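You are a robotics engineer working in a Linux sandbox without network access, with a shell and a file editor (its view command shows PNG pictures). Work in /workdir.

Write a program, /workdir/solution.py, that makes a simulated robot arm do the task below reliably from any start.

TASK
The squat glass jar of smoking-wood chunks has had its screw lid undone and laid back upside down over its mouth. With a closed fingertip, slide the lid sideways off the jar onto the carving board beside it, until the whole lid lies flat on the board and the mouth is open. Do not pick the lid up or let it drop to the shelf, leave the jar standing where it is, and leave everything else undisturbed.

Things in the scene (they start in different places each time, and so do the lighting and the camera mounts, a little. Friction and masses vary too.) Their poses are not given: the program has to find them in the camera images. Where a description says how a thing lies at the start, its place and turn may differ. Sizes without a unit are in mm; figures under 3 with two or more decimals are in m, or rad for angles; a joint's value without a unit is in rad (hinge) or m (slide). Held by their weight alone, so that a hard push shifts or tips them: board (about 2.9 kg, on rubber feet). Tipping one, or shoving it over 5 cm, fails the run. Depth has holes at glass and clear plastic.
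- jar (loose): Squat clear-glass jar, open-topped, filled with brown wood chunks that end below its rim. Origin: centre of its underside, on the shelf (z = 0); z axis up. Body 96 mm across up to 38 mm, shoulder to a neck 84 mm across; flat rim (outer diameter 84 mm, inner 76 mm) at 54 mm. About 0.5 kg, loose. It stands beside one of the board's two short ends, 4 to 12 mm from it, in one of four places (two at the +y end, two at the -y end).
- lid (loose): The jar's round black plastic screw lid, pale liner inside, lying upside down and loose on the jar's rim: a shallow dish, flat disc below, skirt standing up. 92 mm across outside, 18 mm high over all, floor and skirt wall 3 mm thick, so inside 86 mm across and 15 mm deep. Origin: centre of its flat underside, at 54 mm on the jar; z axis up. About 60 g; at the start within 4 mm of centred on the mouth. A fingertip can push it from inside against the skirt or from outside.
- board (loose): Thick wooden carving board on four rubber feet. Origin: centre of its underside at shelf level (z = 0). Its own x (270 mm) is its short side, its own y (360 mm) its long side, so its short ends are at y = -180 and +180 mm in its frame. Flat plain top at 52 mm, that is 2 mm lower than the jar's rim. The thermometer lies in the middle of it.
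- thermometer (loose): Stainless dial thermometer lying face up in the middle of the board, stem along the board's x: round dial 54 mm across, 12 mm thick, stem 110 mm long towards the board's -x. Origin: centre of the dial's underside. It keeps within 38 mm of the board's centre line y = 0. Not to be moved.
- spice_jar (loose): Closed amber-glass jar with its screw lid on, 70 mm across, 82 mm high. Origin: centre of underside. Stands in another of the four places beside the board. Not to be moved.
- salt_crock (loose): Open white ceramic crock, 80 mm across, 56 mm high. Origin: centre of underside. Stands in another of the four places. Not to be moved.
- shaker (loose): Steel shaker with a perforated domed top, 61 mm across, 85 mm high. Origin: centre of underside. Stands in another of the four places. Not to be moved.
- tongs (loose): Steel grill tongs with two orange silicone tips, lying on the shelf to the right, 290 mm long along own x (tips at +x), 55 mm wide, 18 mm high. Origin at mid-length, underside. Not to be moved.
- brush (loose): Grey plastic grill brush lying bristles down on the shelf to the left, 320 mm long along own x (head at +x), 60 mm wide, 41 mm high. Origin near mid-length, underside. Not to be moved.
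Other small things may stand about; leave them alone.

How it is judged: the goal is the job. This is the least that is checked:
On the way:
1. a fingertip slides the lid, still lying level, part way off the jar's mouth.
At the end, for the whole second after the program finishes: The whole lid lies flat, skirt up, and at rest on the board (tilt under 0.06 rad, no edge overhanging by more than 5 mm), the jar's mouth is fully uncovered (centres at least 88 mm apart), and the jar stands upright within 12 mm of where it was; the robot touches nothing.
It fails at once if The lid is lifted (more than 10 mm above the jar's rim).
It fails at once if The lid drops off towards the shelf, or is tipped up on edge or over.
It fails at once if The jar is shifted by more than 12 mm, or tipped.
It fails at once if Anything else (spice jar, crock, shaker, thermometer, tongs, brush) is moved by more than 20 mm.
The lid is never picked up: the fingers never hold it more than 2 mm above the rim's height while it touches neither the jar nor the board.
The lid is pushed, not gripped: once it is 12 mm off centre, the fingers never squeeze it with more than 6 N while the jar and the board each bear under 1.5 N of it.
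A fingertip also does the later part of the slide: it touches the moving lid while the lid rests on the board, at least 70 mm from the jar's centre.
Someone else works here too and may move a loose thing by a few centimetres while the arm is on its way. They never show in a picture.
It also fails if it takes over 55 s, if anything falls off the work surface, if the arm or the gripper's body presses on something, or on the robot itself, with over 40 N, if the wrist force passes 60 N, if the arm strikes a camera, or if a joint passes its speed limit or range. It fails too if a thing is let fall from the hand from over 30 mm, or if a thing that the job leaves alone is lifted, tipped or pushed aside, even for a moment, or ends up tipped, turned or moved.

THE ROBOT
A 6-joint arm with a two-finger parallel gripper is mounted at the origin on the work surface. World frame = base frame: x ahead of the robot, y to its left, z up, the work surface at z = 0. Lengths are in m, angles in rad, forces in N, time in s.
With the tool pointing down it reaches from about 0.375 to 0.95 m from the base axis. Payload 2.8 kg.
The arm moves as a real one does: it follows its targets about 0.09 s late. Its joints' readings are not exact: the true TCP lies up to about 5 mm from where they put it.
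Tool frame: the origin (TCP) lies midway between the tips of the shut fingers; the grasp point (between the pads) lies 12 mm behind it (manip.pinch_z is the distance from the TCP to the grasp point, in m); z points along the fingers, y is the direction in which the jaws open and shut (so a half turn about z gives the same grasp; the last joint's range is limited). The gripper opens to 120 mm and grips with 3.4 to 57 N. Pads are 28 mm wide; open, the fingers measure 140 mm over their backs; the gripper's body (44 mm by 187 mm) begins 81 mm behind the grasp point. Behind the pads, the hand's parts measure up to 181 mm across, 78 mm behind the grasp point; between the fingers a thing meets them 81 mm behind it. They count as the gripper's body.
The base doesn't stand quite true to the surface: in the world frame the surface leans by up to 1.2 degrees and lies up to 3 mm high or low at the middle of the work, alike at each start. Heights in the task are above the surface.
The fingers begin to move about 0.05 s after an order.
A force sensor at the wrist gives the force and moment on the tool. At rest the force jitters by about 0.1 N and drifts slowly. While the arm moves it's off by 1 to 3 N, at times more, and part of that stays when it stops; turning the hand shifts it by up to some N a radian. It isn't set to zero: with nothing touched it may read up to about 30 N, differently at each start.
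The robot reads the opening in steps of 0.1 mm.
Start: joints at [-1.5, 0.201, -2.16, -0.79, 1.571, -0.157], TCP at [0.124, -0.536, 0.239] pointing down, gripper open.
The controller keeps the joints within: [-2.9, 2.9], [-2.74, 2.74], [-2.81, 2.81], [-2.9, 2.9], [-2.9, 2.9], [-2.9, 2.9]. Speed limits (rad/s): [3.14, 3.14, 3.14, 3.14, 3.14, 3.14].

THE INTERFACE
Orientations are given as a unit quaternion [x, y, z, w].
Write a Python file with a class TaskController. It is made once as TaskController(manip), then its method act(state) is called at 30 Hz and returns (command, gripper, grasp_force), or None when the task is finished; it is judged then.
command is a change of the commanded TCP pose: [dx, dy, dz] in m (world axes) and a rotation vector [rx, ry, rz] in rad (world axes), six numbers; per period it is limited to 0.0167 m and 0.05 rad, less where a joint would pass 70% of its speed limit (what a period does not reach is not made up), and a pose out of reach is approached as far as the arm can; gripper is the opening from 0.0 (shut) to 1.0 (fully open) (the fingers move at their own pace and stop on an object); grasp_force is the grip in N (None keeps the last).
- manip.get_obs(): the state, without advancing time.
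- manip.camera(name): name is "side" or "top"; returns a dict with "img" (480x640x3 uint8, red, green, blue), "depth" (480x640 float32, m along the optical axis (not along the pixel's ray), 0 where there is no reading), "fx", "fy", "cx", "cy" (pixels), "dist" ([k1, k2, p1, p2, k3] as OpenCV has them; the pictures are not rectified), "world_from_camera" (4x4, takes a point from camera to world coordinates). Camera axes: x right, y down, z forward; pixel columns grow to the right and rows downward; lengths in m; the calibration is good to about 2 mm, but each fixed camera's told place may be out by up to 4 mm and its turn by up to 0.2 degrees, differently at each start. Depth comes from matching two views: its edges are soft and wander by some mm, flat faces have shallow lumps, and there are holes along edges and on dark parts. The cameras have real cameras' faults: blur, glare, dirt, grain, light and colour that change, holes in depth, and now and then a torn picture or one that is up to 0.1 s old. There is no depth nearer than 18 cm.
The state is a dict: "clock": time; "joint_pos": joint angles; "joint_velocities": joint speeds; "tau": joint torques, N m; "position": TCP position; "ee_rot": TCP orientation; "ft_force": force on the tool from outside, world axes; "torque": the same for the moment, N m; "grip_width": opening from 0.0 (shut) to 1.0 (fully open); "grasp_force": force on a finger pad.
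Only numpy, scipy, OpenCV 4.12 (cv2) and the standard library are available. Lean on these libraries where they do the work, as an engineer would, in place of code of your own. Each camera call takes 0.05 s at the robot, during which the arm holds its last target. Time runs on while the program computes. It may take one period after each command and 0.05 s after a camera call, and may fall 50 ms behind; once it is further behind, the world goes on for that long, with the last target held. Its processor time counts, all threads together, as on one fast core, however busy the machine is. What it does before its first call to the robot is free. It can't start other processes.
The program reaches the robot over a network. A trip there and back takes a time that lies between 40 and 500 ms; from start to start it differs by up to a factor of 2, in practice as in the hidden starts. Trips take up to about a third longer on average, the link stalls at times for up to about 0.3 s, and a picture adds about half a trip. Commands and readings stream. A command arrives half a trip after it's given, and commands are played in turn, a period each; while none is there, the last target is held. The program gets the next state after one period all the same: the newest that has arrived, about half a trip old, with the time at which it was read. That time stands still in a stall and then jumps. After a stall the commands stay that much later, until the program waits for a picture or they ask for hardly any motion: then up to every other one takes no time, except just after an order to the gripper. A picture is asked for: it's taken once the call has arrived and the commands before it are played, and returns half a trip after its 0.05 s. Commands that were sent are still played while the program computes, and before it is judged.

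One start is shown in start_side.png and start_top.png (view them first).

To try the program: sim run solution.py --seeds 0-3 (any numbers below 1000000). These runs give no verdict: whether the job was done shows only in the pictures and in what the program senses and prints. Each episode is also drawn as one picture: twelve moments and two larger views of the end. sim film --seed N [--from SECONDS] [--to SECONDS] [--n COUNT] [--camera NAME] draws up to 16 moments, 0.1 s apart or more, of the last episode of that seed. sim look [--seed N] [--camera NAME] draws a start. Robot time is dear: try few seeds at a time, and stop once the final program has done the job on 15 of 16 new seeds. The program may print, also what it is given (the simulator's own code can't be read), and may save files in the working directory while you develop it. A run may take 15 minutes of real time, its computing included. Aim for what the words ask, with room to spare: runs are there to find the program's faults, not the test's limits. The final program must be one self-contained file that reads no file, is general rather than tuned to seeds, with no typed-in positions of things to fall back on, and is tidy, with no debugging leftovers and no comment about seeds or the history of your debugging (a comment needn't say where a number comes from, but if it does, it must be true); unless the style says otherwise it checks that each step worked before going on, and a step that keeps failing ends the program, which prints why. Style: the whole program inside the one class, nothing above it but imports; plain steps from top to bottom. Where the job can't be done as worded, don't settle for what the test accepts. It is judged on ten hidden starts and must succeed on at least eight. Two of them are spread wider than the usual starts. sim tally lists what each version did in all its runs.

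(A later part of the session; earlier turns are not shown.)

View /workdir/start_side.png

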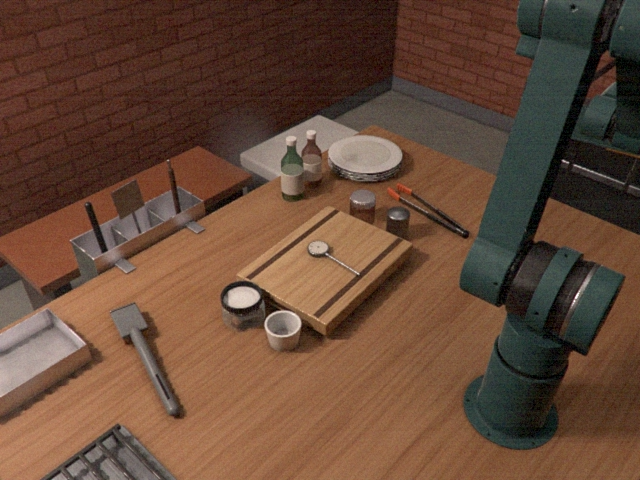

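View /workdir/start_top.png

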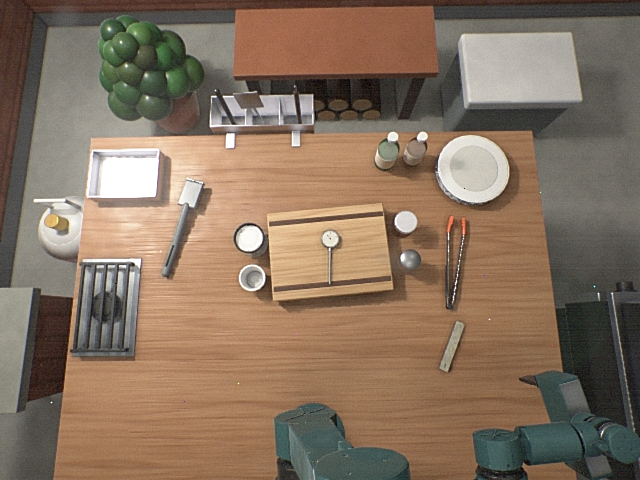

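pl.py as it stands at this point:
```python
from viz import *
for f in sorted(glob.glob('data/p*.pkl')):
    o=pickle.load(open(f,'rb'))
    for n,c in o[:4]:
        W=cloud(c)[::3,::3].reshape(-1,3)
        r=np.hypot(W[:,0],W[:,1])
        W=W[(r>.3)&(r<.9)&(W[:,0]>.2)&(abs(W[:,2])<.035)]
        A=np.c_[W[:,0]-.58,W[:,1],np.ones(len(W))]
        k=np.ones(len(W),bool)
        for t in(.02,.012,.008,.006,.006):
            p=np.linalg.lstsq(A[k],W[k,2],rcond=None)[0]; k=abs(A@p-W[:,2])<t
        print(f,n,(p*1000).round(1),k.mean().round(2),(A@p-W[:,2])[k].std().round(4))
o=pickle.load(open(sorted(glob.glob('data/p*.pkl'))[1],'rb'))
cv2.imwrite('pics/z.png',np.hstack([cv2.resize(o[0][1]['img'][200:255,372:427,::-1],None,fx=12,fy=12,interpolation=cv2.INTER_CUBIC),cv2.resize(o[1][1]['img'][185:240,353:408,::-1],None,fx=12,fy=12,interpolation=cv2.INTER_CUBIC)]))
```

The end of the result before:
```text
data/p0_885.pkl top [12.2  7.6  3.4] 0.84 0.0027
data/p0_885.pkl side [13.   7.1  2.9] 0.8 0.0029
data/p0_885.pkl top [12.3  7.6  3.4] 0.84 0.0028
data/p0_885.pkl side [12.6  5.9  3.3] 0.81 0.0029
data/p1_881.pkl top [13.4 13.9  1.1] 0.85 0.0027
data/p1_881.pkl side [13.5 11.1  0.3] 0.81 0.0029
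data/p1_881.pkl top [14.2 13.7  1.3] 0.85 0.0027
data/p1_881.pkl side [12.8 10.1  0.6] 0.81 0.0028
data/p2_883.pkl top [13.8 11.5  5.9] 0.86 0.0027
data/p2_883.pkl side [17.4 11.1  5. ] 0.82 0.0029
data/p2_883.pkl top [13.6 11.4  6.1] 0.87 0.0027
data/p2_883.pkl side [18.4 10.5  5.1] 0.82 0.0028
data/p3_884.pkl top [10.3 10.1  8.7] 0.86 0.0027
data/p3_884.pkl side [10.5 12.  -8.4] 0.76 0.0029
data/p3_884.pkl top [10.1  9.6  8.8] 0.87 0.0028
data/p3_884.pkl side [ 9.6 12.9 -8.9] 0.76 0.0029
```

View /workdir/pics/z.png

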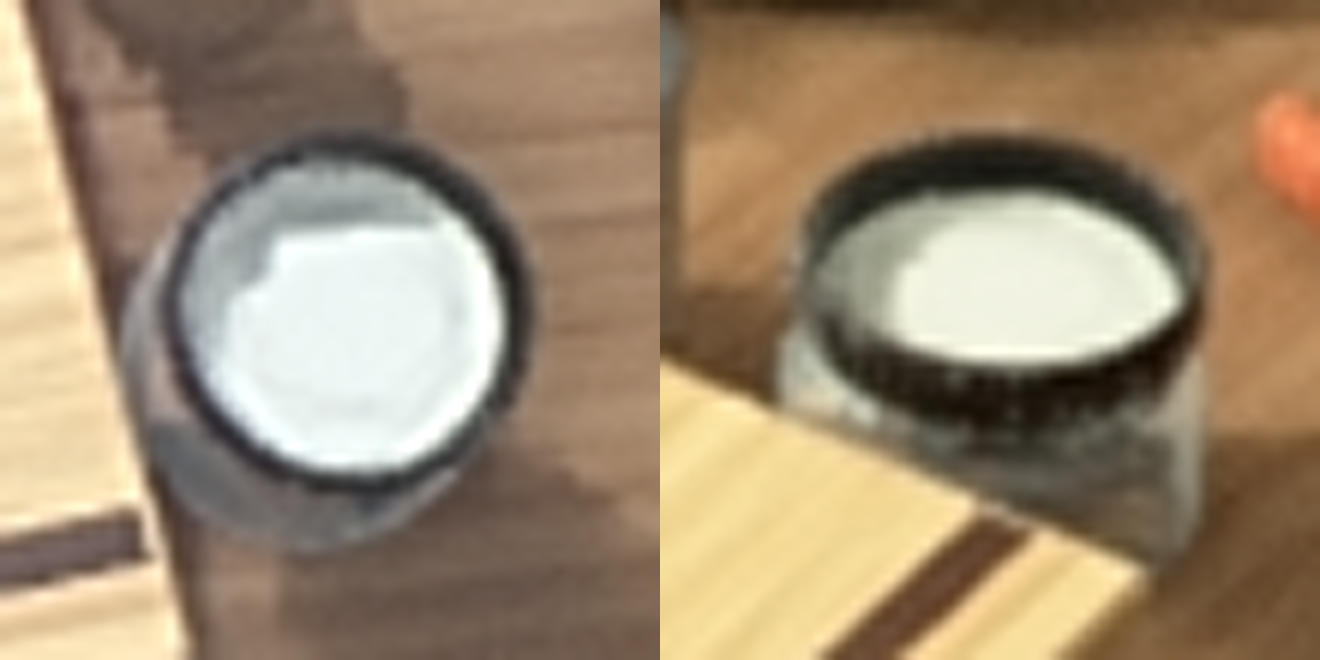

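```bash
cd /workdir; cat > perc.py <<'E'
import cv2
import numpy as np
from scipy import ndimage, optimize

class P:
    BOARD_HALF = np.array([0.135, 0.180])
    BOARD_TOP = 0.052
    RIM = 0.054
    LID_RADIUS = 0.046
    LID_WALL = 0.003
    LID_HEIGHT = 0.018
    DIAL_RADIUS = 0.027
    DIAL_HEIGHT = 0.012

    def take_picture(self, name):
        cam = self.manip.camera(name)
        K = np.array([[cam["fx"], 0, cam["cx"]], [0, cam["fy"], cam["cy"]], [0, 0, 1]])
        depth, pose = cam["depth"], np.asarray(cam["world_from_camera"])
        dist = np.asarray(cam["dist"], float)
        if name not in self.rays:
            pixels = np.indices(depth.shape, np.float32)[::-1].reshape(2, -1).T
            flat = cv2.undistortPoints(pixels[:, None].copy(), K, dist).reshape(*depth.shape, 2)
            self.rays[name] = np.dstack([flat, np.ones_like(depth)]) @ pose[:3, :3].T
        points = self.rays[name] * np.where(depth > 0, depth, np.nan)[..., None] + pose[:3, 3]
        if name not in self.planes:
            some = points[::3, ::3].reshape(-1, 3)
            reach = np.hypot(some[:, 0], some[:, 1])
            some = some[(some[:, 0] > 0.2) & (reach < 0.9) & (np.abs(some[:, 2]) < 0.035)]
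            A, keep = np.c_[some[:, :2], np.ones(len(some))], slice(None)
            for limit in (0.02, 0.012, 0.008, 0.006, 0.006):
                plane = np.linalg.lstsq(A[keep], some[keep, 2], rcond=None)[0]
                keep = np.abs(A @ plane - some[:, 2]) < limit
            self.planes[name] = plane
        plane = self.planes[name]
        height = points @ [-plane[0], -plane[1], 1] - plane[2]
        return {"K": K, "dist": dist, "pose": pose, "img": cam["img"], "height": height.astype(np.float32)}

    def from_above(self, pic, centre, half, cell, level):
        n = round(half / cell)
        corner = centre - n * cell
        a, b, c = self.surface
        to_world = np.array([[cell, 0, corner[0]], [0, cell, corner[1]],
                             [a * cell, b * cell, a * corner[0] + b * corner[1] + c + level]])
        to_world[:, 2] -= pic["pose"][:3, 3]
        to_ray = pic["pose"][:3, :3].T @ to_world
        u, v = cv2.initUndistortRectifyMap(pic["K"], pic["dist"], np.linalg.inv(to_ray), np.eye(3), (2 * n + 1,) * 2, cv2.CV_32FC1)
        img = cv2.remap(pic["img"], u, v, cv2.INTER_LINEAR)
        height = cv2.remap(pic["height"], u, v, cv2.INTER_NEAREST, borderValue=np.nan)
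        return img, height, corner

    @staticmethod
    def axes(yaw):
        return np.array([[np.cos(yaw), np.sin(yaw)], [-np.sin(yaw), np.cos(yaw)]])

    def find_board(self, pic, near=None):
        cell=0.003
        centre, half = (np.array([0.6, 0.0]), 0.5) if near is None else (near[:2], 0.3)
        _, height, corner = self.from_above(pic, centre, half, cell, self.BOARD_TOP)
        rise = height - self.BOARD_TOP
        vote = (np.abs(rise) < 0.016).astype(np.float32) - (rise <= -0.016)
        if near is None:
            solid = cv2.morphologyEx((vote > 0).astype(np.uint8), cv2.MORPH_CLOSE, np.ones((3, 3), np.uint8))
            solid = cv2.morphologyEx(solid, cv2.MORPH_OPEN, cv2.getStructuringElement(cv2.MORPH_ELLIPSE, (41, 41)))
            blobs = cv2.findContours(solid, cv2.RETR_EXTERNAL, cv2.CHAIN_APPROX_SIMPLE)[0]
            middle, (w, h), angle = cv2.minAreaRect(max(blobs, key=cv2.contourArea))
            yaw = np.radians(angle if w < h else angle + 90)
            near = np.r_[corner + np.array(middle) * cell, (yaw + np.pi / 2) % np.pi - np.pi / 2]
        t = np.linspace(-0.95, 0.95, 60)[:, None]
        normals = np.repeat([[1, 0], [-1, 0], [0, 1], [0, -1]], len(t), axis=0)
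        outline = (normals + np.tile(t, (4, 1)) * normals[:, ::-1]) * self.BOARD_HALF
        pose = near
        for blur in (0.02, 0.008, 0.004):
            soft = cv2.GaussianBlur(vote, None, blur / cell)
            def sample(pose, out):
                at = ((outline + out * normals) @ self.axes(pose[2]) + pose[:2] - corner) / cell
                return ndimage.map_coordinates(soft, at.T[::-1], order=1)
            fit = optimize.minimize(lambda p: np.mean(sample(p, blur) - sample(p, -blur)), pose, method="Nelder-Mead",
                options={"initial_simplex": pose + np.vstack([np.zeros(3), np.diag([blur, blur, 4 * blur])]), "xatol": 3e-4, "fatol": 1e-3})
            pose = fit.x
        return pose, -fit.fun

    def find_lid(self, pic, near, reach):
        cell = 0.0015
        floor = self.RIM + self.LID_WALL
        img, height, corner = self.from_above(pic, near, reach + 0.07, cell, floor)
        eye = pic["pose"][:3, 3]
        lean = (near - eye[:2]) / (eye[2] - floor - self.LID_HEIGHT)
        n = round(0.07 / cell)
        xy = (np.indices((2 * n + 1,) * 2)[::-1].transpose(1, 2, 0) - n) * cell
        radius = [np.linalg.norm(xy - lean * z, axis=2) for z in np.linspace(0, self.LID_HEIGHT, 7) - self.LID_WALL]
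        outside = np.min(radius, axis=0) - self.LID_RADIUS
        liner = np.max(radius[1:], axis=0) < self.LID_RADIUS - self.LID_WALL - 0.001
        model = np.where(liner, 1.0, np.where(outside < 0, 0.0, 0.6)).astype(np.float32)
        model = cv2.GaussianBlur(model, None, 1.0)
        mask = ((outside < 0.005) & (radius[1] > 0.025)).astype(np.float32)
        grey = np.log(img.max(axis=2).astype(np.float32) + 20)
        score = np.nan_to_num(cv2.matchTemplate(grey, model, cv2.TM_CCOEFF_NORMED, mask=mask), posinf=0, neginf=0)
        level = (np.abs(height - floor) < 0.015).astype(np.float32)
        level = cv2.matchTemplate(level, liner.astype(np.float32), cv2.TM_CCORR) / liner.sum()
        self.dbg=(img,model,score,level)
        _, best, _, at = cv2.minMaxLoc(score * (level > 0.35))
        self.second=(score*(level>.35)*(np.hypot(*(np.indices(score.shape)-np.array(at[::-1])[:,None,None]))>15)).max(), level[at[1],at[0]], (score*(np.hypot(*(np.indices(score.shape)-np.array(at[::-1])[:,None,None]))>15)).max()
        return corner + (np.array(at) + n) * cell, best

    def find_dial(self, pic, board):
        cell=0.003
        img, height, corner = self.from_above(pic, board[:2], 0.18, cell, self.BOARD_TOP + self.DIAL_HEIGHT)
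        xy = np.indices(height.shape)[::-1].transpose(1, 2, 0) * cell + corner
        local = (xy - board[:2]) @ self.axes(board[2]).T
        rise = np.nan_to_num(height - self.BOARD_TOP)
        rise[np.abs(rise) > 0.025] = 0
        rise = np.maximum(rise, -0.003)
        size = self.DIAL_RADIUS / cell
        bump = cv2.GaussianBlur(rise, None, 0.5 * size) - cv2.GaussianBlur(rise, None, 1.2 * size)
        bump *= np.all(np.abs(local) < [0.11,0.09], axis=2)
        _, best, _, at = cv2.minMaxLoc(bump)
        sec=(bump*(np.hypot(*(np.indices(bump.shape)-np.array(at[::-1])[:,None,None]))>15)).max()
        return xy[at[1], at[0]], best, sec
E
cat > tp.py <<'E'
from perc import *
import pickle,glob,time
np.set_printoptions(precision=1,suppress=True)
class M:
    def camera(s,n): return s.c
for f in sorted(glob.glob('data/p*.pkl')):
    o=pickle.load(open(f,'rb'))
    p=P(); p.manip=M(); p.rays={}; p.planes={}
    pics=[]
    for n,c in o[:6]:
        p.manip.c=c; t=time.process_time(); pics.append((n,p.take_picture(n)))
    s=np.mean(list(p.planes.values()),0); h=s@[.6,0,1]; s[2]+=np.clip(h,-.003,.003)-h; p.surface=s
    b=None; print(f)
    for n,pic in pics:
        t=time.process_time()
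        bb,q=p.find_board(pic,b)
        if b is None:
            b=bb; ax=p.axes(b[2])
            c=[p.find_lid(pic,b[:2]+sg*.236*ax[1],.13)+(p.second,) for sg in(1,-1)]
            print('  cands',[(round(x[1],2),np.round(x[2],2).tolist()) for x in c])
            l=max(c,key=lambda x:x[1])[0]
        ll,ql=p.find_lid(pic,l,.07)
        d,qd,sd=p.find_dial(pic,b)
        print(n.ljust(5),bb*1000,round(q,2),'lid',ll*1000,round(ql,2),np.round(p.second,2).tolist(),'loc',ax@(ll-bb[:2])*1000,'dial',ax@(d-b[:2])*1000,round(qd*1000,1),round(sd*1000,1),round(time.process_time()-t,2))
E
python3 tp.py
```

```text
data/p0_885.pkl
  cands [(0.88, [0.38, 0.99, 0.38]), (0.38, [0.38, 0.92, 0.76])]
top   [555.7 -94.6  -5. ] 1.05 lid [493.8 141.4] 0.88 [0.15, 0.99, 0.29] loc [-63.  235.7] dial [27.   6.1] 6.4 1.5 0.1
side  [546.6 -83.1 -13.9] 0.68 lid [495.3 147.4] 0.84 [0.3, 1.0, 0.3] loc [-52.5 230.3] dial [33.   3.2] 8.1 1.8 0.03
top   [555.5 -94.3 -11.2] 1.07 lid [493.8 141.4] 0.89 [0.16, 1.0, 0.29] loc [-62.9 235.4] dial [30.   0.2] 6.8 1.8 0.03
side  [549.3 -85.6  -8. ] 0.63 lid [495.3 147.4] 0.83 [0.3, 1.0, 0.3] loc [-55.2 232.8] dial [30.   3.2] 8.7 1.3 0.03
top   [554.6 -95.5  -0.1] 1.0 lid [493.8 141.4] 0.88 [0.16, 0.99, 0.28] loc [-62.  236.6] dial [24.   3.1] 6.5 1.8 0.04
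side  [548.1 -84.2   3.7] 0.73 lid [495.3 147.4] 0.83 [0.3, 0.99, 0.3] loc [-53.9 231.3] dial [33.   3.2] 8.4 2.5 0.04
data/p1_881.pkl
  cands [(0.39, [0.39, 0.97, 0.74]), (0.9, [0.38, 1.0, 0.48])]
top   [608.8 -57.8 105.3] 1.05 lid [ 575.1 -298.5] 0.91 [0.19, 1.0, 0.35] loc [ -58.8 -235.8] dial [24.2  0.5] 5.8 2.1 0.1
side  [602.1 -53.8 115.3] 0.81 lid [ 575.1 -301.5] 0.83 [0.38, 0.93, 0.38] loc [ -52.8 -243.5] dial [29.8 -3.2] 6.5 2.7 0.04
top   [608.2 -57.3 106.2] 1.06 lid [ 575.1 -298.5] 0.91 [0.19, 0.99, 0.34] loc [ -58.2 -236.4] dial [27.2  0.1] 6.9 2.6 0.04
side  [602.8 -53.3 103.8] 0.85 lid [ 575.1 -301.5] 0.83 [0.38, 0.98, 0.38] loc [ -53.6 -244. ] dial [27.8  6.1] 5.8 2.9 0.04
top   [608.1 -57.1 104.5] 1.02 lid [ 575.1 -298.5] 0.9 [0.19, 0.99, 0.35] loc [ -58.1 -236.7] dial [24.5  3.4] 6.3 1.7 0.03
side  [602.6 -54.  103. ] 0.74 lid [ 575.1 -301.5] 0.83 [0.37, 0.9, 0.37] loc [ -53.3 -243.3] dial [17.3 -7.9] 4.3 2.8 0.03
data/p2_883.pkl
  cands [(0.37, [0.36, 0.93, 0.5]), (0.88, [0.37, 0.99, 0.37])]
top   [ 603.3  -16.5 -115.6] 1.02 lid [ 628.5 -258.5] 0.87 [0.25, 0.99, 0.36] loc [  53.  -237.4] dial [47.7  5.5] 7.1 1.1 0.08
side  [ 598.7   -7.1 -119.3] 0.8 lid [ 630. -257.] 0.89 [0.37, 0.98, 0.37] loc [  60.  -244.6] dial [44.7  5.2] 6.2 2.8 0.04
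top   [ 603.6  -16.9 -120.5] 0.96 lid [ 628.5 -258.5] 0.88 [0.25, 0.99, 0.35] loc [  52.6 -237.1] dial [44.7  5.2] 6.8 1.9 0.04
side  [ 597.4   -7.1 -122.4] 0.79 lid [ 630. -257.] 0.89 [0.37, 0.99, 0.37] loc [  61.3 -244.4] dial [42.1  1.9] 6.5 2.6 0.03
top   [ 604.4  -16.3 -121.9] 0.99 lid [ 628.5 -258.5] 0.88 [0.25, 0.99, 0.34] loc [  51.9 -237.7] dial [44.7  5.2] 6.9 1.6 0.04
side  [ 596.8   -6.8 -122.7] 0.84 lid [ 630. -257.] 0.89 [0.37, 0.98, 0.37] loc [  61.9 -244.6] dial [41.  10.8] 7.9 2.3 0.03
data/p3_884.pkl
  cands [(0.39, [0.36, 0.95, 0.5]), (0.86, [0.39, 0.99, 0.6])]
top   [552.   61.8 -58.2] 1.03 lid [ 595.2 -175.3] 0.86 [0.23, 0.99, 0.25] loc [  57.  -234.2] dial [42.5 -6.5] 6.9 2.2 0.09
side  [538.8  72.9 -56.5] 0.94 lid [ 589.2 -167.8] 0.89 [0.34, 0.98, 0.34] loc [  64.3 -237.3] dial [32.4 10.9] 5.6 2.9 0.03
top   [550.6  61.  -57.5] 1.02 lid [ 595.2 -175.3] 0.86 [0.23, 1.0, 0.25] loc [  58.3 -233.3] dial [42.5 -6.5] 6.2 1.9 0.03
side  [537.8  72.5 -58.7] 0.86 lid [ 589.2 -167.8] 0.89 [0.34, 1.0, 0.34] loc [  65.4 -236.8] dial [32.6  7.9] 6.6 2.5 0.03
top   [551.2  61.7 -53. ] 0.99 lid [ 595.2 -175.3] 0.86 [0.23, 0.99, 0.25] loc [  57.7 -234. ] dial [39.5 -6.7] 7.0 2.0 0.03
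side  [539.8  72.6 -52.7] 0.88 lid [ 589.2 -167.8] 0.9 [0.35, 1.0, 0.35] loc [  63.3 -237. ] dial [35.6  8.1] 7.5 3.2 0.03
```

```bash
cd /workdir; cat perc.py > probe2.py; cat >> probe2.py <<'E'

import pickle, os
from scipy.spatial.transform import Rotation as R
class TaskController(P):
    def __init__(s, manip):
        s.manip=s; s.m=manip; s.rays={}; s.planes={}; s.g=s.run(); s.log=[]; s.pics=[]; s.tag=''
    def camera(s,n):
        c=s.m.camera(n); s.pics.append((s.tag,n,c)); return c
    def act(s, st):
        s.st=st
        if not s.log: s.p=st['position'].copy(); s.r=R.from_quat(st['ee_rot'])
        c=next(s.g,None)
        s.log.append((s.tag,s.p.copy(),st))
        if c is None:
            pickle.dump((s.log,s.pics),open(f'/workdir/data/m_{os.getpid()}.pkl','wb')); return None
        return c,0.0,20.
    def step(s,p,r=None):
        r=r or s.r
        c=np.r_[p-s.p,(r*s.r.inv()).as_rotvec()]; s.p=p.copy(); s.r=r; return c
    def wait(s,n):
        for i in range(n): yield np.zeros(6)
    def move(s,p,T,r=None,arc=False):
        p0,r0=s.p.copy(),s.r; d=((r or r0)*r0.inv()).as_rotvec(); n=int(T*30)
        for i in range(1,n+1):
            u=i/n; u=u*u*(3-2*u); q=p0+u*(p-p0)
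            if arc: q[:2]*=((1-u)*np.hypot(*p0[:2])+u*np.hypot(*p[:2]))/np.hypot(*q[:2])
            yield s.step(q,R.from_rotvec(u*d)*r0)
    def snap(s,tag):
        s.tag=tag; yield from s.wait(15); s.camera('top'); s.camera('side'); yield from s.wait(3)
    def run(s):
        s.tag='start'
        top=s.take_picture('top'); side=s.take_picture('side')
        pl=np.mean(list(s.planes.values()),0); h=pl@[.6,0,1]; pl[2]+=np.clip(h,-.003,.003)-h; s.surface=pl
        b,_=s.find_board(top); ax=s.axes(b[2])
        l=max([s.find_lid(top,b[:2]+sg*.236*ax[1],.13) for sg in(1,-1)],key=lambda x:x[1])[0]
        d=-np.sign((l-b[:2])@ax[1])*ax[1]
        at=lambda xy,h: np.r_[xy,pl@[*xy,1]+h]
        r=R.from_euler('z',b[2])*R.from_euler('x',np.pi)
        print(b,l,d,pl)
        spot=l+.11*d
        s.tag='transit'; yield from s.move(np.r_[spot,.24],3,r,True)
        yield from s.move(at(spot,.075),1.5)
        yield from s.snap('overboard')
        f0=s.st['ft_force'].copy(); off=s.st['position']-s.p; s.tag='touch'
        while s.st['ft_force'][2]-f0[2]<4 and s.p[2]>.03:
            q=s.p.copy(); q[2]=max(q[2]-.0003,min(q[2],s.st['position'][2]-off[2]-.002)); yield s.step(q)
        s.tag='held'; yield from s.wait(25)
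        dz=s.st['position'][2]-off[2]-at(spot,.052)[2]; print('dz',dz,off,s.st['ft_force']-f0); pl=pl+[0,0,dz]
        s.tag='up'; yield from s.move(at(spot,.105),.8); yield from s.move(at(l,.105),1)
        yield from s.snap('overlid')
        l2,q=s.find_lid(s.take_picture('side'),l,.07); l1,_=s.find_lid(side,l,.07); print('moved',l2-l1,q)
        if q>.6: l=l+l2-l1
        yield from s.move(at(l,.105),.5)
        s.tag='down'; yield from s.move(at(l,.063),1.2)
        yield from s.snap('in')
        s.tag='slide'; yield from s.move(at(l+d*.135,.061),4)
        yield from s.snap('mid')
        s.tag='slide2'; yield from s.move(at(l+d*.15,.061),1); yield from s.move(at(l+d*.125,.061),.7); yield from s.move(at(l+d*.125,.12),.8)
        yield from s.snap('end')
E
sim run probe2.py --seeds 0-1; ls data pics
```

```text
seed 0: ran (27.58 s, 0.05 s of it while the program computed)
  peaks (forces smoothed over 0.04 s; joint_speed as a share of its limit): {'wrist_N': 20.12, 'joint_speed': 0.23}
  printed:
    [ 0.55197087  0.06184798 -0.05818894] [ 0.59524603 -0.17525259] [0.05815611 0.9983075 ] [ 0.01043558  0.01105786 -0.00592058]
    dz -0.0019050633368517256 [-4.25535614e-05 -1.00874223e-03  8.83668015e-04] [-11.79630577   1.94680143  15.97253682]
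    moved [ 0.     -0.0015] 0.871155858039856
seed 1: ran (25.61 s)
  peaks (forces smoothed over 0.04 s; joint_speed as a share of its limit): {'wrist_N': 24.05, 'joint_speed': 0.18}
  printed:
    [ 0.60883517 -0.05782451  0.10525447] [ 0.57512938 -0.29851845] [-0.10506023  0.99446586] [ 0.01344784  0.01250843 -0.00710088]
    dz -0.0020804483955422087 [-8.27123943e-05 -1.24960095e-03  8.51385518e-04] [-13.52392132   5.31991629  19.02960547]
    moved [0. 0.] 0.790296196937561
seed 0 drawn, picture: /workdir/pics/film_6_0.png
seed 1 drawn, picture: /workdir/pics/film_6_1.png
2 run
data:
m_2603.pkl
m_2606.pkl
p0_885.pkl
p1_881.pkl
p2_883.pkl
p3_884.pkl

pics:
film_6_0.png
film_6_1.png
v_p0.png
v_p1.png
v_p2.png
v_p3.png
z.png
```

View /workdir/pics/film_6_0.png

```bash
cd /workdir; cat > ml.py <<'E'
import pickle,glob,numpy as np,cv2
np.set_printoptions(precision=1,suppress=True,linewidth=200)
for j,f in enumerate(sorted(glob.glob('data/m_*.pkl'))):
    log,pics=pickle.load(open(f,'rb'))
    f0=log[0][2]['ft_force']
    for i,(t,p,s) in enumerate(log):
        if j==0 and (i%8==0 or (t=='held' and i%2==0)) or (t=='touch' and log[min(i+12,len(log)-1)][0]=='held') or (j and t=='held'and i%2==0): print(i,t,round(s['clock'],2),p*1000,(s['position']-p)*1000,s['ft_force']-f0, round(s['grip_width'],3))
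    rows=[]
    for n in('top','side'):
        r=[c['img'][120:380,180:500,::-1] for t,nn,c in pics if nn==n]
        r=[r[i] for i in ((1,2,3,4,5) if n=='top' else (1,2,4,5,6))]
        rows.append(np.hstack(r))
    cv2.imwrite(f'pics/m{j}.png',cv2.resize(np.vstack(rows),None,fx=1.25,fy=1.25))
E
python3 ml.py
```

View /workdir/pics/m0.png

View /workdir/pics/m1.png

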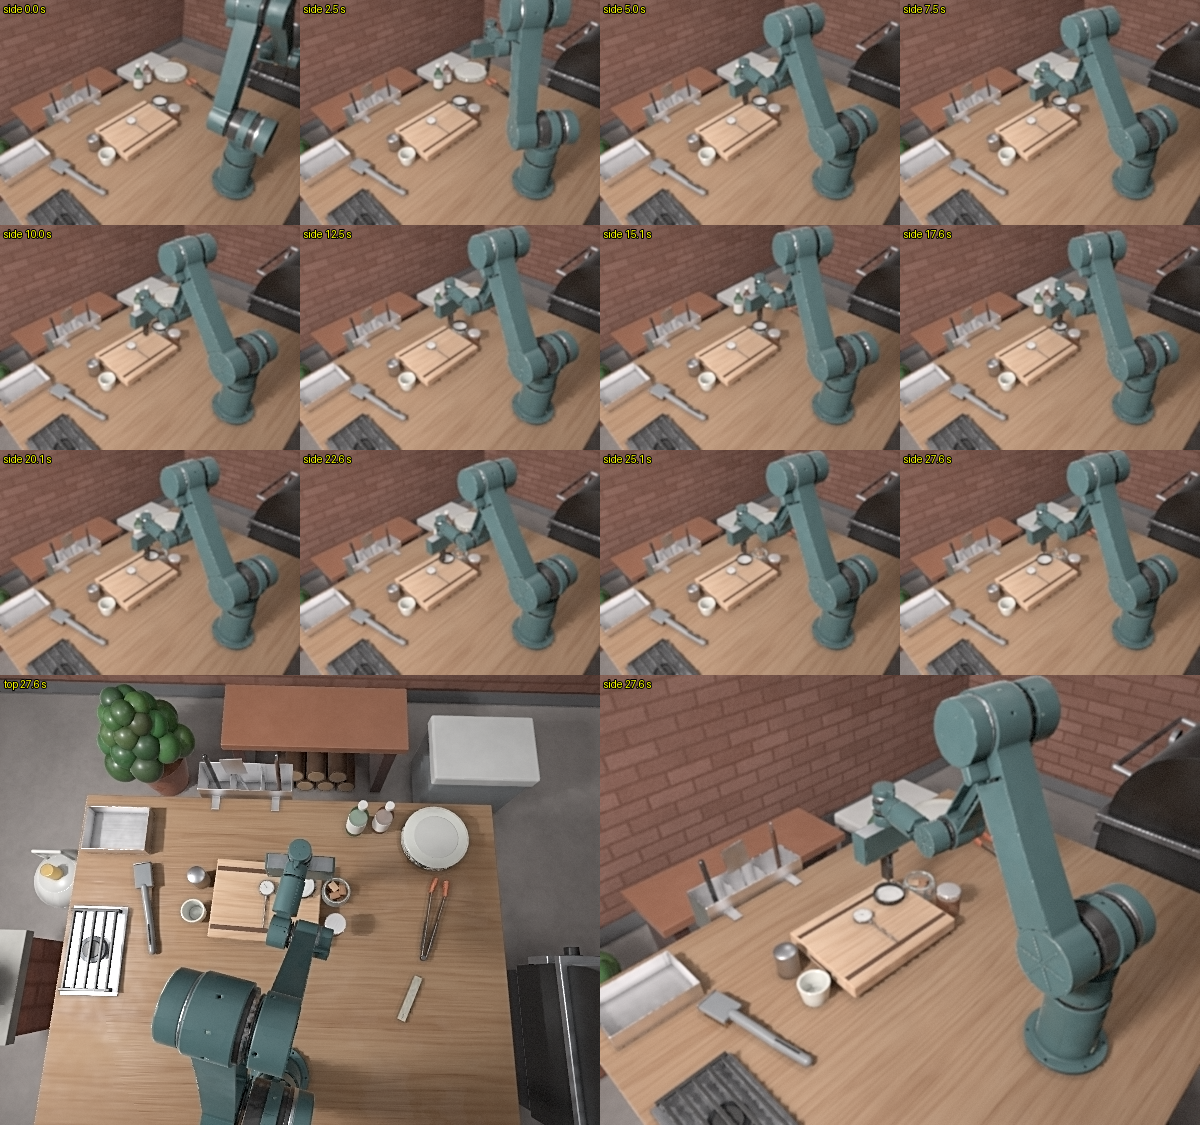

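```text
0 transit 0.0 [ 124.4 -534.5  237.4] [-0.2 -0.  -0. ] [0. 0. 0.] 1.0
8 transit 0.78 [ 140.4 -532.1  237.5] [-16.2  -2.5   0.1] [-0.2 -0.  -0. ] 0.919
16 transit 1.04 [ 180.3 -523.9  237.7] [-45.5  -9.8   1.4] [-0.6  0.5  0.2] 0.33
24 transit 1.3 [ 242.2 -504.3  237.9] [-71.9 -23.4   3.2] [-2.  -0.2 -0.4] 0.003
32 transit 1.59 [ 321.  -466.1  238.2] [-86.6 -43.3   3.4] [-1.2  1.   0.4] 0.003
40 transit 1.82 [ 405.3 -405.3  238.5] [-103.7  -75.     4.1] [-0.6  0.1  0.1] 0.003
48 transit 2.12 [ 480.  -326.9  238.9] [-83.  -89.9   4.5] [-1.6  0.2  0. ] 0.003
56 transit 2.38 [ 534.8 -244.3  239.2] [-63.2 -97.8   4.5] [-1.2 -0.9 -1.1] 0.003
64 transit 2.66 [ 569.3 -171.3  239.5] [-37.8 -84.9   4.4] [-0.4  0.1 -0.2] 0.003
72 transit 2.92 [ 588.7 -115.5  239.8] [-20.3 -65.4   4.4] [ 0.8 -0.2 -0.4] 0.003
80 transit 3.19 [598.3 -79.9 239.9] [ -9.1 -42.6   4.4] [-0.9 -0.7  0.3] 0.003
88 transit 3.46 [601.6 -65.6 240. ] [ -3.3 -18.6   2.3] [-0.9  0.4  0.2] 0.003
96 transit 3.71 [601.6 -65.4 229.2] [-0.  -2.5 12.2] [-0.9 -0.3 -0.3] 0.003
104 transit 3.99 [601.6 -65.4 197.1] [ 2.5 -2.1 38.3] [-0.8  0.2  1.4] 0.003
112 transit 4.26 [601.6 -65.4 154.6] [ 1.1 -1.7 48.7] [-0.4 -1.2  0.8] 0.003
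120 transit 4.52 [601.6 -65.4 112.7] [ 1.2 -1.7 49.8] [-0.8 -0.2 -0.5] 0.003
128 transit 4.79 [601.6 -65.4  82.7] [ 1.2 -1.7 35.5] [-1.4 -0.4 -0.7] 0.003
136 overboard 5.06 [601.6 -65.4  74.6] [ 0.8 -1.6 11.1] [-0.7 -0.9 -0.8] 0.003
144 overboard 5.33 [601.6 -65.4  74.6] [ 0.3 -1.5  1. ] [-1.  -0.2 -0.6] 0.003
152 overboard 6.14 [601.6 -65.4  74.6] [-0.  -1.1  0.9] [-1.  -0.2 -0. ] 0.003
160 touch 6.41 [601.6 -65.4  72.6] [-0.  -0.9  2.9] [-0.7 -0.2 -0.1] 0.003
168 touch 6.67 [601.6 -65.4  71.7] [ 0.  -0.9  2.4] [-1.   0.  -0.1] 0.003
176 touch 6.92 [601.6 -65.4  70.3] [ 0.  -0.9  2.8] [-1.3  0.3  0.3] 0.003
184 touch 7.2 [601.6 -65.4  68.6] [-0.1 -0.8  2.9] [-1.1  0.1 -0. ] 0.003
192 touch 7.47 [601.6 -65.4  66.6] [-0.3 -0.8  2.9] [-0.6 -0.3 -0.2] 0.003
200 touch 7.74 [601.6 -65.4  64.4] [-0.6 -0.7  2.8] [-0.7  0.2 -0.2] 0.003
208 touch 8.0 [601.6 -65.4  62.3] [-0.7 -0.7  2.8] [-0.9 -0.2  0. ] 0.003
216 touch 8.27 [601.6 -65.4  60.3] [-0.9 -0.6  2.9] [-0.8 -0.2  0.2] 0.003
224 touch 8.54 [601.6 -65.4  58.3] [-1.2 -0.6  2.5] [-0.9 -0.1  0. ] 0.003
232 touch 8.79 [601.6 -65.4  56.8] [-0.1 -0.9  2.9] [-0.7 -0.2  0. ] 0.003
240 touch 9.07 [601.6 -65.4  55. ] [-0.  -0.9  2.9] [-1.4 -0.6 -0.1] 0.003
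248 touch 9.33 [601.6 -65.4  53.2] [-0.  -0.9  2.9] [-0.9 -0.2  0.2] 0.003
256 touch 9.61 [601.6 -65.4  51.9] [-0.1 -1.   2.3] [-0.6 -0.4  0.3] 0.003
263 touch 9.84 [601.6 -65.4  50.6] [ 0.  -1.4  2.9] [-0.8 -0.6  0.5] 0.003
264 touch 9.87 [601.6 -65.4  50.4] [-0.1 -1.4  2.9] [-1.  -0.5  0.1] 0.003
265 touch 9.9 [601.6 -65.4  50.1] [-0.2 -1.4  2.8] [-1.3 -0.4  0.1] 0.003
266 touch 9.94 [601.6 -65.4  49.8] [-0.3 -1.4  2.6] [-1.  -0.4  0.2] 0.003
267 touch 9.95 [601.6 -65.4  49.5] [-0.3 -1.4  2.8] [-1.  -0.5  0.3] 0.003
268 touch 9.98 [601.6 -65.4  49.2] [-0.4 -1.3  2.8] [-1.4 -0.5  0. ] 0.003
269 touch 10.02 [601.6 -65.4  48.9] [-0.2 -1.4  2.9] [-1.4 -0.5 -0.2] 0.003
270 touch 10.07 [601.6 -65.4  48.9] [ 0.2 -1.5  3. ] [-1.1 -0.2  0.3] 0.003
271 touch 10.11 [601.6 -65.4  48.9] [ 0.4 -1.5  2.9] [-0.9 -0.2  0.5] 0.003
272 touch 10.14 [601.6 -65.4  48.7] [ 0.3 -1.5  2.9] [-0.8  0.1  0.1] 0.003
273 touch 10.18 [601.6 -65.4  48.4] [ 0.2 -1.5  2.8] [-0.8 -0.1  0.2] 0.003
274 touch 10.19 [601.6 -65.4  48.2] [ 0.2 -1.5  2.9] [-0.9  0.1  0.3] 0.003
276 held 10.28 [601.6 -65.4  48.2] [ 0.2 -1.5  2.5] [-6.1  0.2  7.3] 0.003
278 held 10.34 [601.6 -65.4  48.2] [ 0.2 -1.5  2.5] [-7.3  0.6  8.8] 0.003
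280 held 10.4 [601.6 -65.4  48.2] [ 0.3 -1.5  2.5] [-9.7  1.1 12. ] 0.003
282 held 10.47 [601.6 -65.4  48.2] [ 0.3 -1.5  2.5] [-12.5   1.7  15.9] 0.003
284 held 10.53 [601.6 -65.4  48.2] [ 0.3 -1.5  2.5] [-12.8   1.8  15.9] 0.003
286 held 10.59 [601.6 -65.4  48.2] [ 0.3 -1.5  2.4] [-12.8   1.9  16. ] 0.003
288 held 10.67 [601.6 -65.4  48.2] [ 0.3 -1.5  2.5] [-12.8   1.8  16. ] 0.003
290 held 10.73 [601.6 -65.4  48.2] [ 0.3 -1.5  2.4] [-12.9   1.8  15.8] 0.003
292 held 10.81 [601.6 -65.4  48.2] [ 0.3 -1.5  2.5] [-12.9   1.8  16. ] 0.003
294 held 10.88 [601.6 -65.4  48.2] [ 0.3 -1.5  2.4] [-12.8   1.8  16. ] 0.003
296 held 10.93 [601.6 -65.4  48.2] [ 0.3 -1.5  2.5] [-12.8   1.7  15.9] 0.003
298 held 11.01 [601.6 -65.4  48.2] [ 0.3 -1.5  2.5] [-12.8   1.8  15.9] 0.003
304 up 11.18 [601.6 -65.4  54.3] [ 0.3 -1.5 -3.7] [-12.8   1.8  15.9] 0.003
312 up 11.47 [601.6 -65.4  78.8] [  0.1  -1.6 -26.7] [-0.6 -0.6 -2.4] 0.003
320 up 11.74 [601.6 -65.4 100.4] [  3.2  -2.3 -19.1] [-0.2 -1.9  0.1] 0.003
328 up 12.0 [601.2 -73.6 102.6] [ 1.6  6.4 -0.9] [-0.8 -0.8 -0.6] 0.003
336 up 12.27 [ 599.1 -109.4  102.2] [ 2.1 36.4  1.8] [-1.3  0.9 -0.4] 0.003
344 up 12.53 [ 596.6 -151.5  101.7] [ 0.4 44.8  2.4] [-1.7  1.4 -0.3] 0.003
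352 up 12.81 [ 595.3 -174.9  101.5] [ 0.9 22.5  1.8] [-1.3  0.  -0.1] 0.003
360 overlid 13.07 [ 595.2 -175.3  101.4] [-0.2 -0.6  1.1] [-0.3 -0.4  0.1] 0.003
368 overlid 13.34 [ 595.2 -175.3  101.4] [-0.1 -1.1  1. ] [-1.2  0.   0. ] 0.003
376 overlid 14.4 [ 595.2 -175.6  101.4] [ 0.5 -1.   1.4] [-1.1 -0.2  0. ] 0.003
384 overlid 14.68 [ 595.2 -176.7  101.4] [0.4 0.1 1.4] [-1.2 -0.3 -0.2] 0.003
392 down 14.95 [ 595.2 -176.8   98.3] [ 0.1 -0.9  4.3] [-1.1 -0.3 -0.2] 0.003
400 down 15.2 [ 595.2 -176.8   87.3] [-0.7 -0.8 12. ] [-0.8 -0.6  0.5] 0.003
408 down 15.48 [ 595.2 -176.8   73.5] [-0.1 -1.1 15.1] [-1.5 -0.2  0.5] 0.003
416 down 15.75 [ 595.2 -176.8   62.5] [-0.  -1.1 12.5] [-0.2 -0.4 -0.1] 0.003
424 in 16.02 [ 595.2 -176.8   59.4] [-0.8 -0.8  3.9] [-1.2 -0.3 -0. ] 0.003
432 in 16.28 [ 595.2 -176.8   59.4] [-0.  -1.1  1. ] [-1.1 -0.2 -0. ] 0.003
440 in 17.12 [ 595.2 -176.8   59.4] [ 0.  -1.3  1.1] [-1.  -0.2  0. ] 0.003
448 slide 17.4 [ 595.3 -175.    59.4] [-0.1 -3.   1.1] [-1.1 -0.2 -0. ] 0.003
456 slide 17.68 [ 595.6 -170.2   59.4] [-0.4 -7.9  1.1] [-1.1 -0.2 -0.2] 0.003
464 slide 17.94 [ 596.1 -162.7   59.4] [  0.9 -11.7   1.7] [-0.9 -0.   0.2] 0.003
472 slide 18.2 [ 596.6 -153.1   59.4] [ -0.4 -11.7  -0. ] [-1.4 -1.  -0.7] 0.003
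480 slide 18.38 [ 597.3 -141.8   59.3] [ -1.5 -17.   -0.9] [-0.6 -0.2  0.6] 0.003
488 slide 18.73 [ 598.  -129.3   59.3] [ -0.9 -16.6   0.9] [-1.1 -0.2 -0.2] 0.003
496 slide 19.01 [ 598.8 -116.1   59.2] [ -0.9 -17.1   1.1] [-1.3 -0.9 -0.6] 0.003
504 slide 19.24 [ 599.6 -102.6   59.2] [ -1.  -19.1   1.2] [-1.7 -0.2  0.2] 0.003
512 slide 19.52 [600.3 -89.4  59.2] [ -1.  -18.4   1.1] [-0.7 -0.5  0.3] 0.003
520 slide 19.8 [601.1 -76.9  59.1] [ -0.9 -16.7   1.1] [-1.2 -0.3 -0.2] 0.003
528 slide 20.07 [601.7 -65.6  59.1] [ -0.7 -15.1   1.2] [-0.5 -0.1 -0.2] 0.003
536 slide 20.34 [602.3 -56.   59. ] [ -0.7 -13.1   1.1] [-0.9 -0.9  0.1] 0.003
544 slide 20.61 [602.7 -48.5  59. ] [ -0.5 -10.6   1.1] [-0.4 -0.3 -0.1] 0.003
552 slide 20.87 [603.  -43.7  59. ] [-0.4 -7.7  1.1] [-0.9 -0.7  0.2] 0.003
560 slide 21.14 [603.1 -42.   59. ] [-0.1 -3.8  1.1] [-0.9 -0.2  0.4] 0.003
568 mid 21.39 [603.1 -42.   59. ] [-0.  -1.4  1.1] [-1.1 -0.3  0.6] 0.003
576 mid 21.66 [603.1 -42.   59. ] [-0.  -1.3  1.1] [-0.9 -0.1  0.2] 0.003
584 slide2 22.48 [603.2 -40.4  59. ] [-0.1 -2.8  1. ] [-0.9 -0.2  0.3] 0.003
592 slide2 22.75 [603.5 -35.2  59.1] [-0.3 -6.5  1. ] [-0.8 -0.3  0.1] 0.003
600 slide2 23.02 [603.8 -29.6  59.1] [-0.3 -6.9  0.9] [-1.3 -0.5  0.5] 0.003
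608 slide2 23.28 [604.  -27.   59.2] [-0.1 -3.9  0.9] [-1.3 -0.6 -0.1] 0.003
616 slide2 23.55 [603.5 -35.1  59.1] [0.7 6.9 1.5] [-0.9 -0.1  0.1] 0.003
624 slide2 23.79 [602.7 -48.4  58.9] [ 1.3 16.9  1.7] [-0.3  0.5  0.2] 0.003
632 slide2 24.06 [602.5 -52.   61.4] [ 0.5  5.4 -0.8] [-1.1  0.3 -1. ] 0.003
640 slide2 24.35 [602.5 -52.   84.7] [ -0.   -1.3 -24.1] [-0.5 -0.2  0.1] 0.003
648 slide2 24.58 [602.5 -52.  111.3] [  0.1  -1.5 -48.3] [-1.  -0.  -0.3] 0.003
656 end 24.86 [602.5 -52.  117.9] [  0.5  -1.5 -27.6] [-0.4  0.  -0.4] 0.003
664 end 25.13 [602.5 -52.  117.9] [-0.8 -1.2 -2.8] [-0.8 -0.4  0. ] 0.003
672 end 26.14 [602.5 -52.  117.9] [-0.1 -1.3  1.2] [-0.9 -0.3  0.3] 0.003
243 touch 8.82 [ 563.6 -189.1   49.2] [ 0.2 -0.9  2.9] [0.1 0.7 0.3] 0.003
244 touch 8.86 [ 563.6 -189.1   49. ] [ 0.2 -0.9  2.9] [-0.   0.7  0.5] 0.003
245 touch 8.9 [ 563.6 -189.1   48.7] [ 0.2 -0.9  2.8] [-0.2  0.8  0.2] 0.003
246 touch 8.93 [ 563.6 -189.1   48.4] [ 0.2 -0.9  2.7] [-0.2  0.9 -0.1] 0.003
247 touch 8.97 [ 563.6 -189.1   48.1] [ 0.1 -0.9  2.7] [-0.1  0.8  0. ] 0.003
248 touch 8.99 [ 563.6 -189.1   47.8] [ 0.1 -0.9  2.8] [ 0.   1.  -0.1] 0.003
249 touch 9.03 [ 563.6 -189.1   47.5] [ 0.1 -0.9  2.8] [ 0.2  0.7 -0.1] 0.003
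250 touch 9.07 [ 563.6 -189.1   47.3] [ 0.1 -0.9  2.9] [0.2 1.  0.1] 0.003
251 touch 9.1 [ 563.6 -189.1   47.1] [ 0.1 -1.   2.9] [0.1 0.5 0.1] 0.003
252 touch 9.13 [ 563.6 -189.1   46.8] [ 0.1 -1.1  2.9] [0.1 0.7 0.3] 0.003
253 touch 9.17 [ 563.6 -189.1   46.5] [ 0.1 -1.1  2.8] [0.2 0.5 0.2] 0.003
254 touch 9.19 [ 563.6 -189.1   46.3] [ 0.1 -1.   2.9] [0.4 0.7 0.5] 0.003
256 held 9.27 [ 563.6 -189.1   46.3] [ 0.2 -1.1  2.7] [-5.3  3.1  8.8] 0.003
258 held 9.33 [ 563.6 -189.1   46.3] [ 0.2 -1.1  2.7] [-8.7  4.5 13.5] 0.003
260 held 9.38 [ 563.6 -189.1   46.3] [ 0.2 -1.1  2.6] [-11.9   5.6  17.6] 0.003
262 held 9.47 [ 563.6 -189.1   46.3] [ 0.3 -1.1  2.6] [-13.2   6.4  19.5] 0.003
264 held 9.53 [ 563.6 -189.1   46.3] [ 0.3 -1.1  2.6] [-13.3   6.3  19.4] 0.003
266 held 9.6 [ 563.6 -189.1   46.3] [ 0.3 -1.1  2.6] [-13.1   6.4  19.5] 0.003
268 held 9.67 [ 563.6 -189.1   46.3] [ 0.2 -1.1  2.6] [-13.2   6.4  19.4] 0.003
270 held 9.73 [ 563.6 -189.1   46.3] [ 0.3 -1.1  2.6] [-13.2   6.4  19.5] 0.003
272 held 9.79 [ 563.6 -189.1   46.3] [ 0.3 -1.1  2.6] [-13.2   6.3  19.5] 0.003
274 held 9.86 [ 563.6 -189.1   46.3] [ 0.3 -1.1  2.6] [-13.3   6.4  19.5] 0.003
276 held 9.93 [ 563.6 -189.1   46.3] [ 0.2 -1.1  2.6] [-13.3   6.4  19.5] 0.003
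278 held 10.0 [ 563.6 -189.1   46.3] [ 0.2 -1.1  2.6] [-13.3   6.4  19.4] 0.003
```

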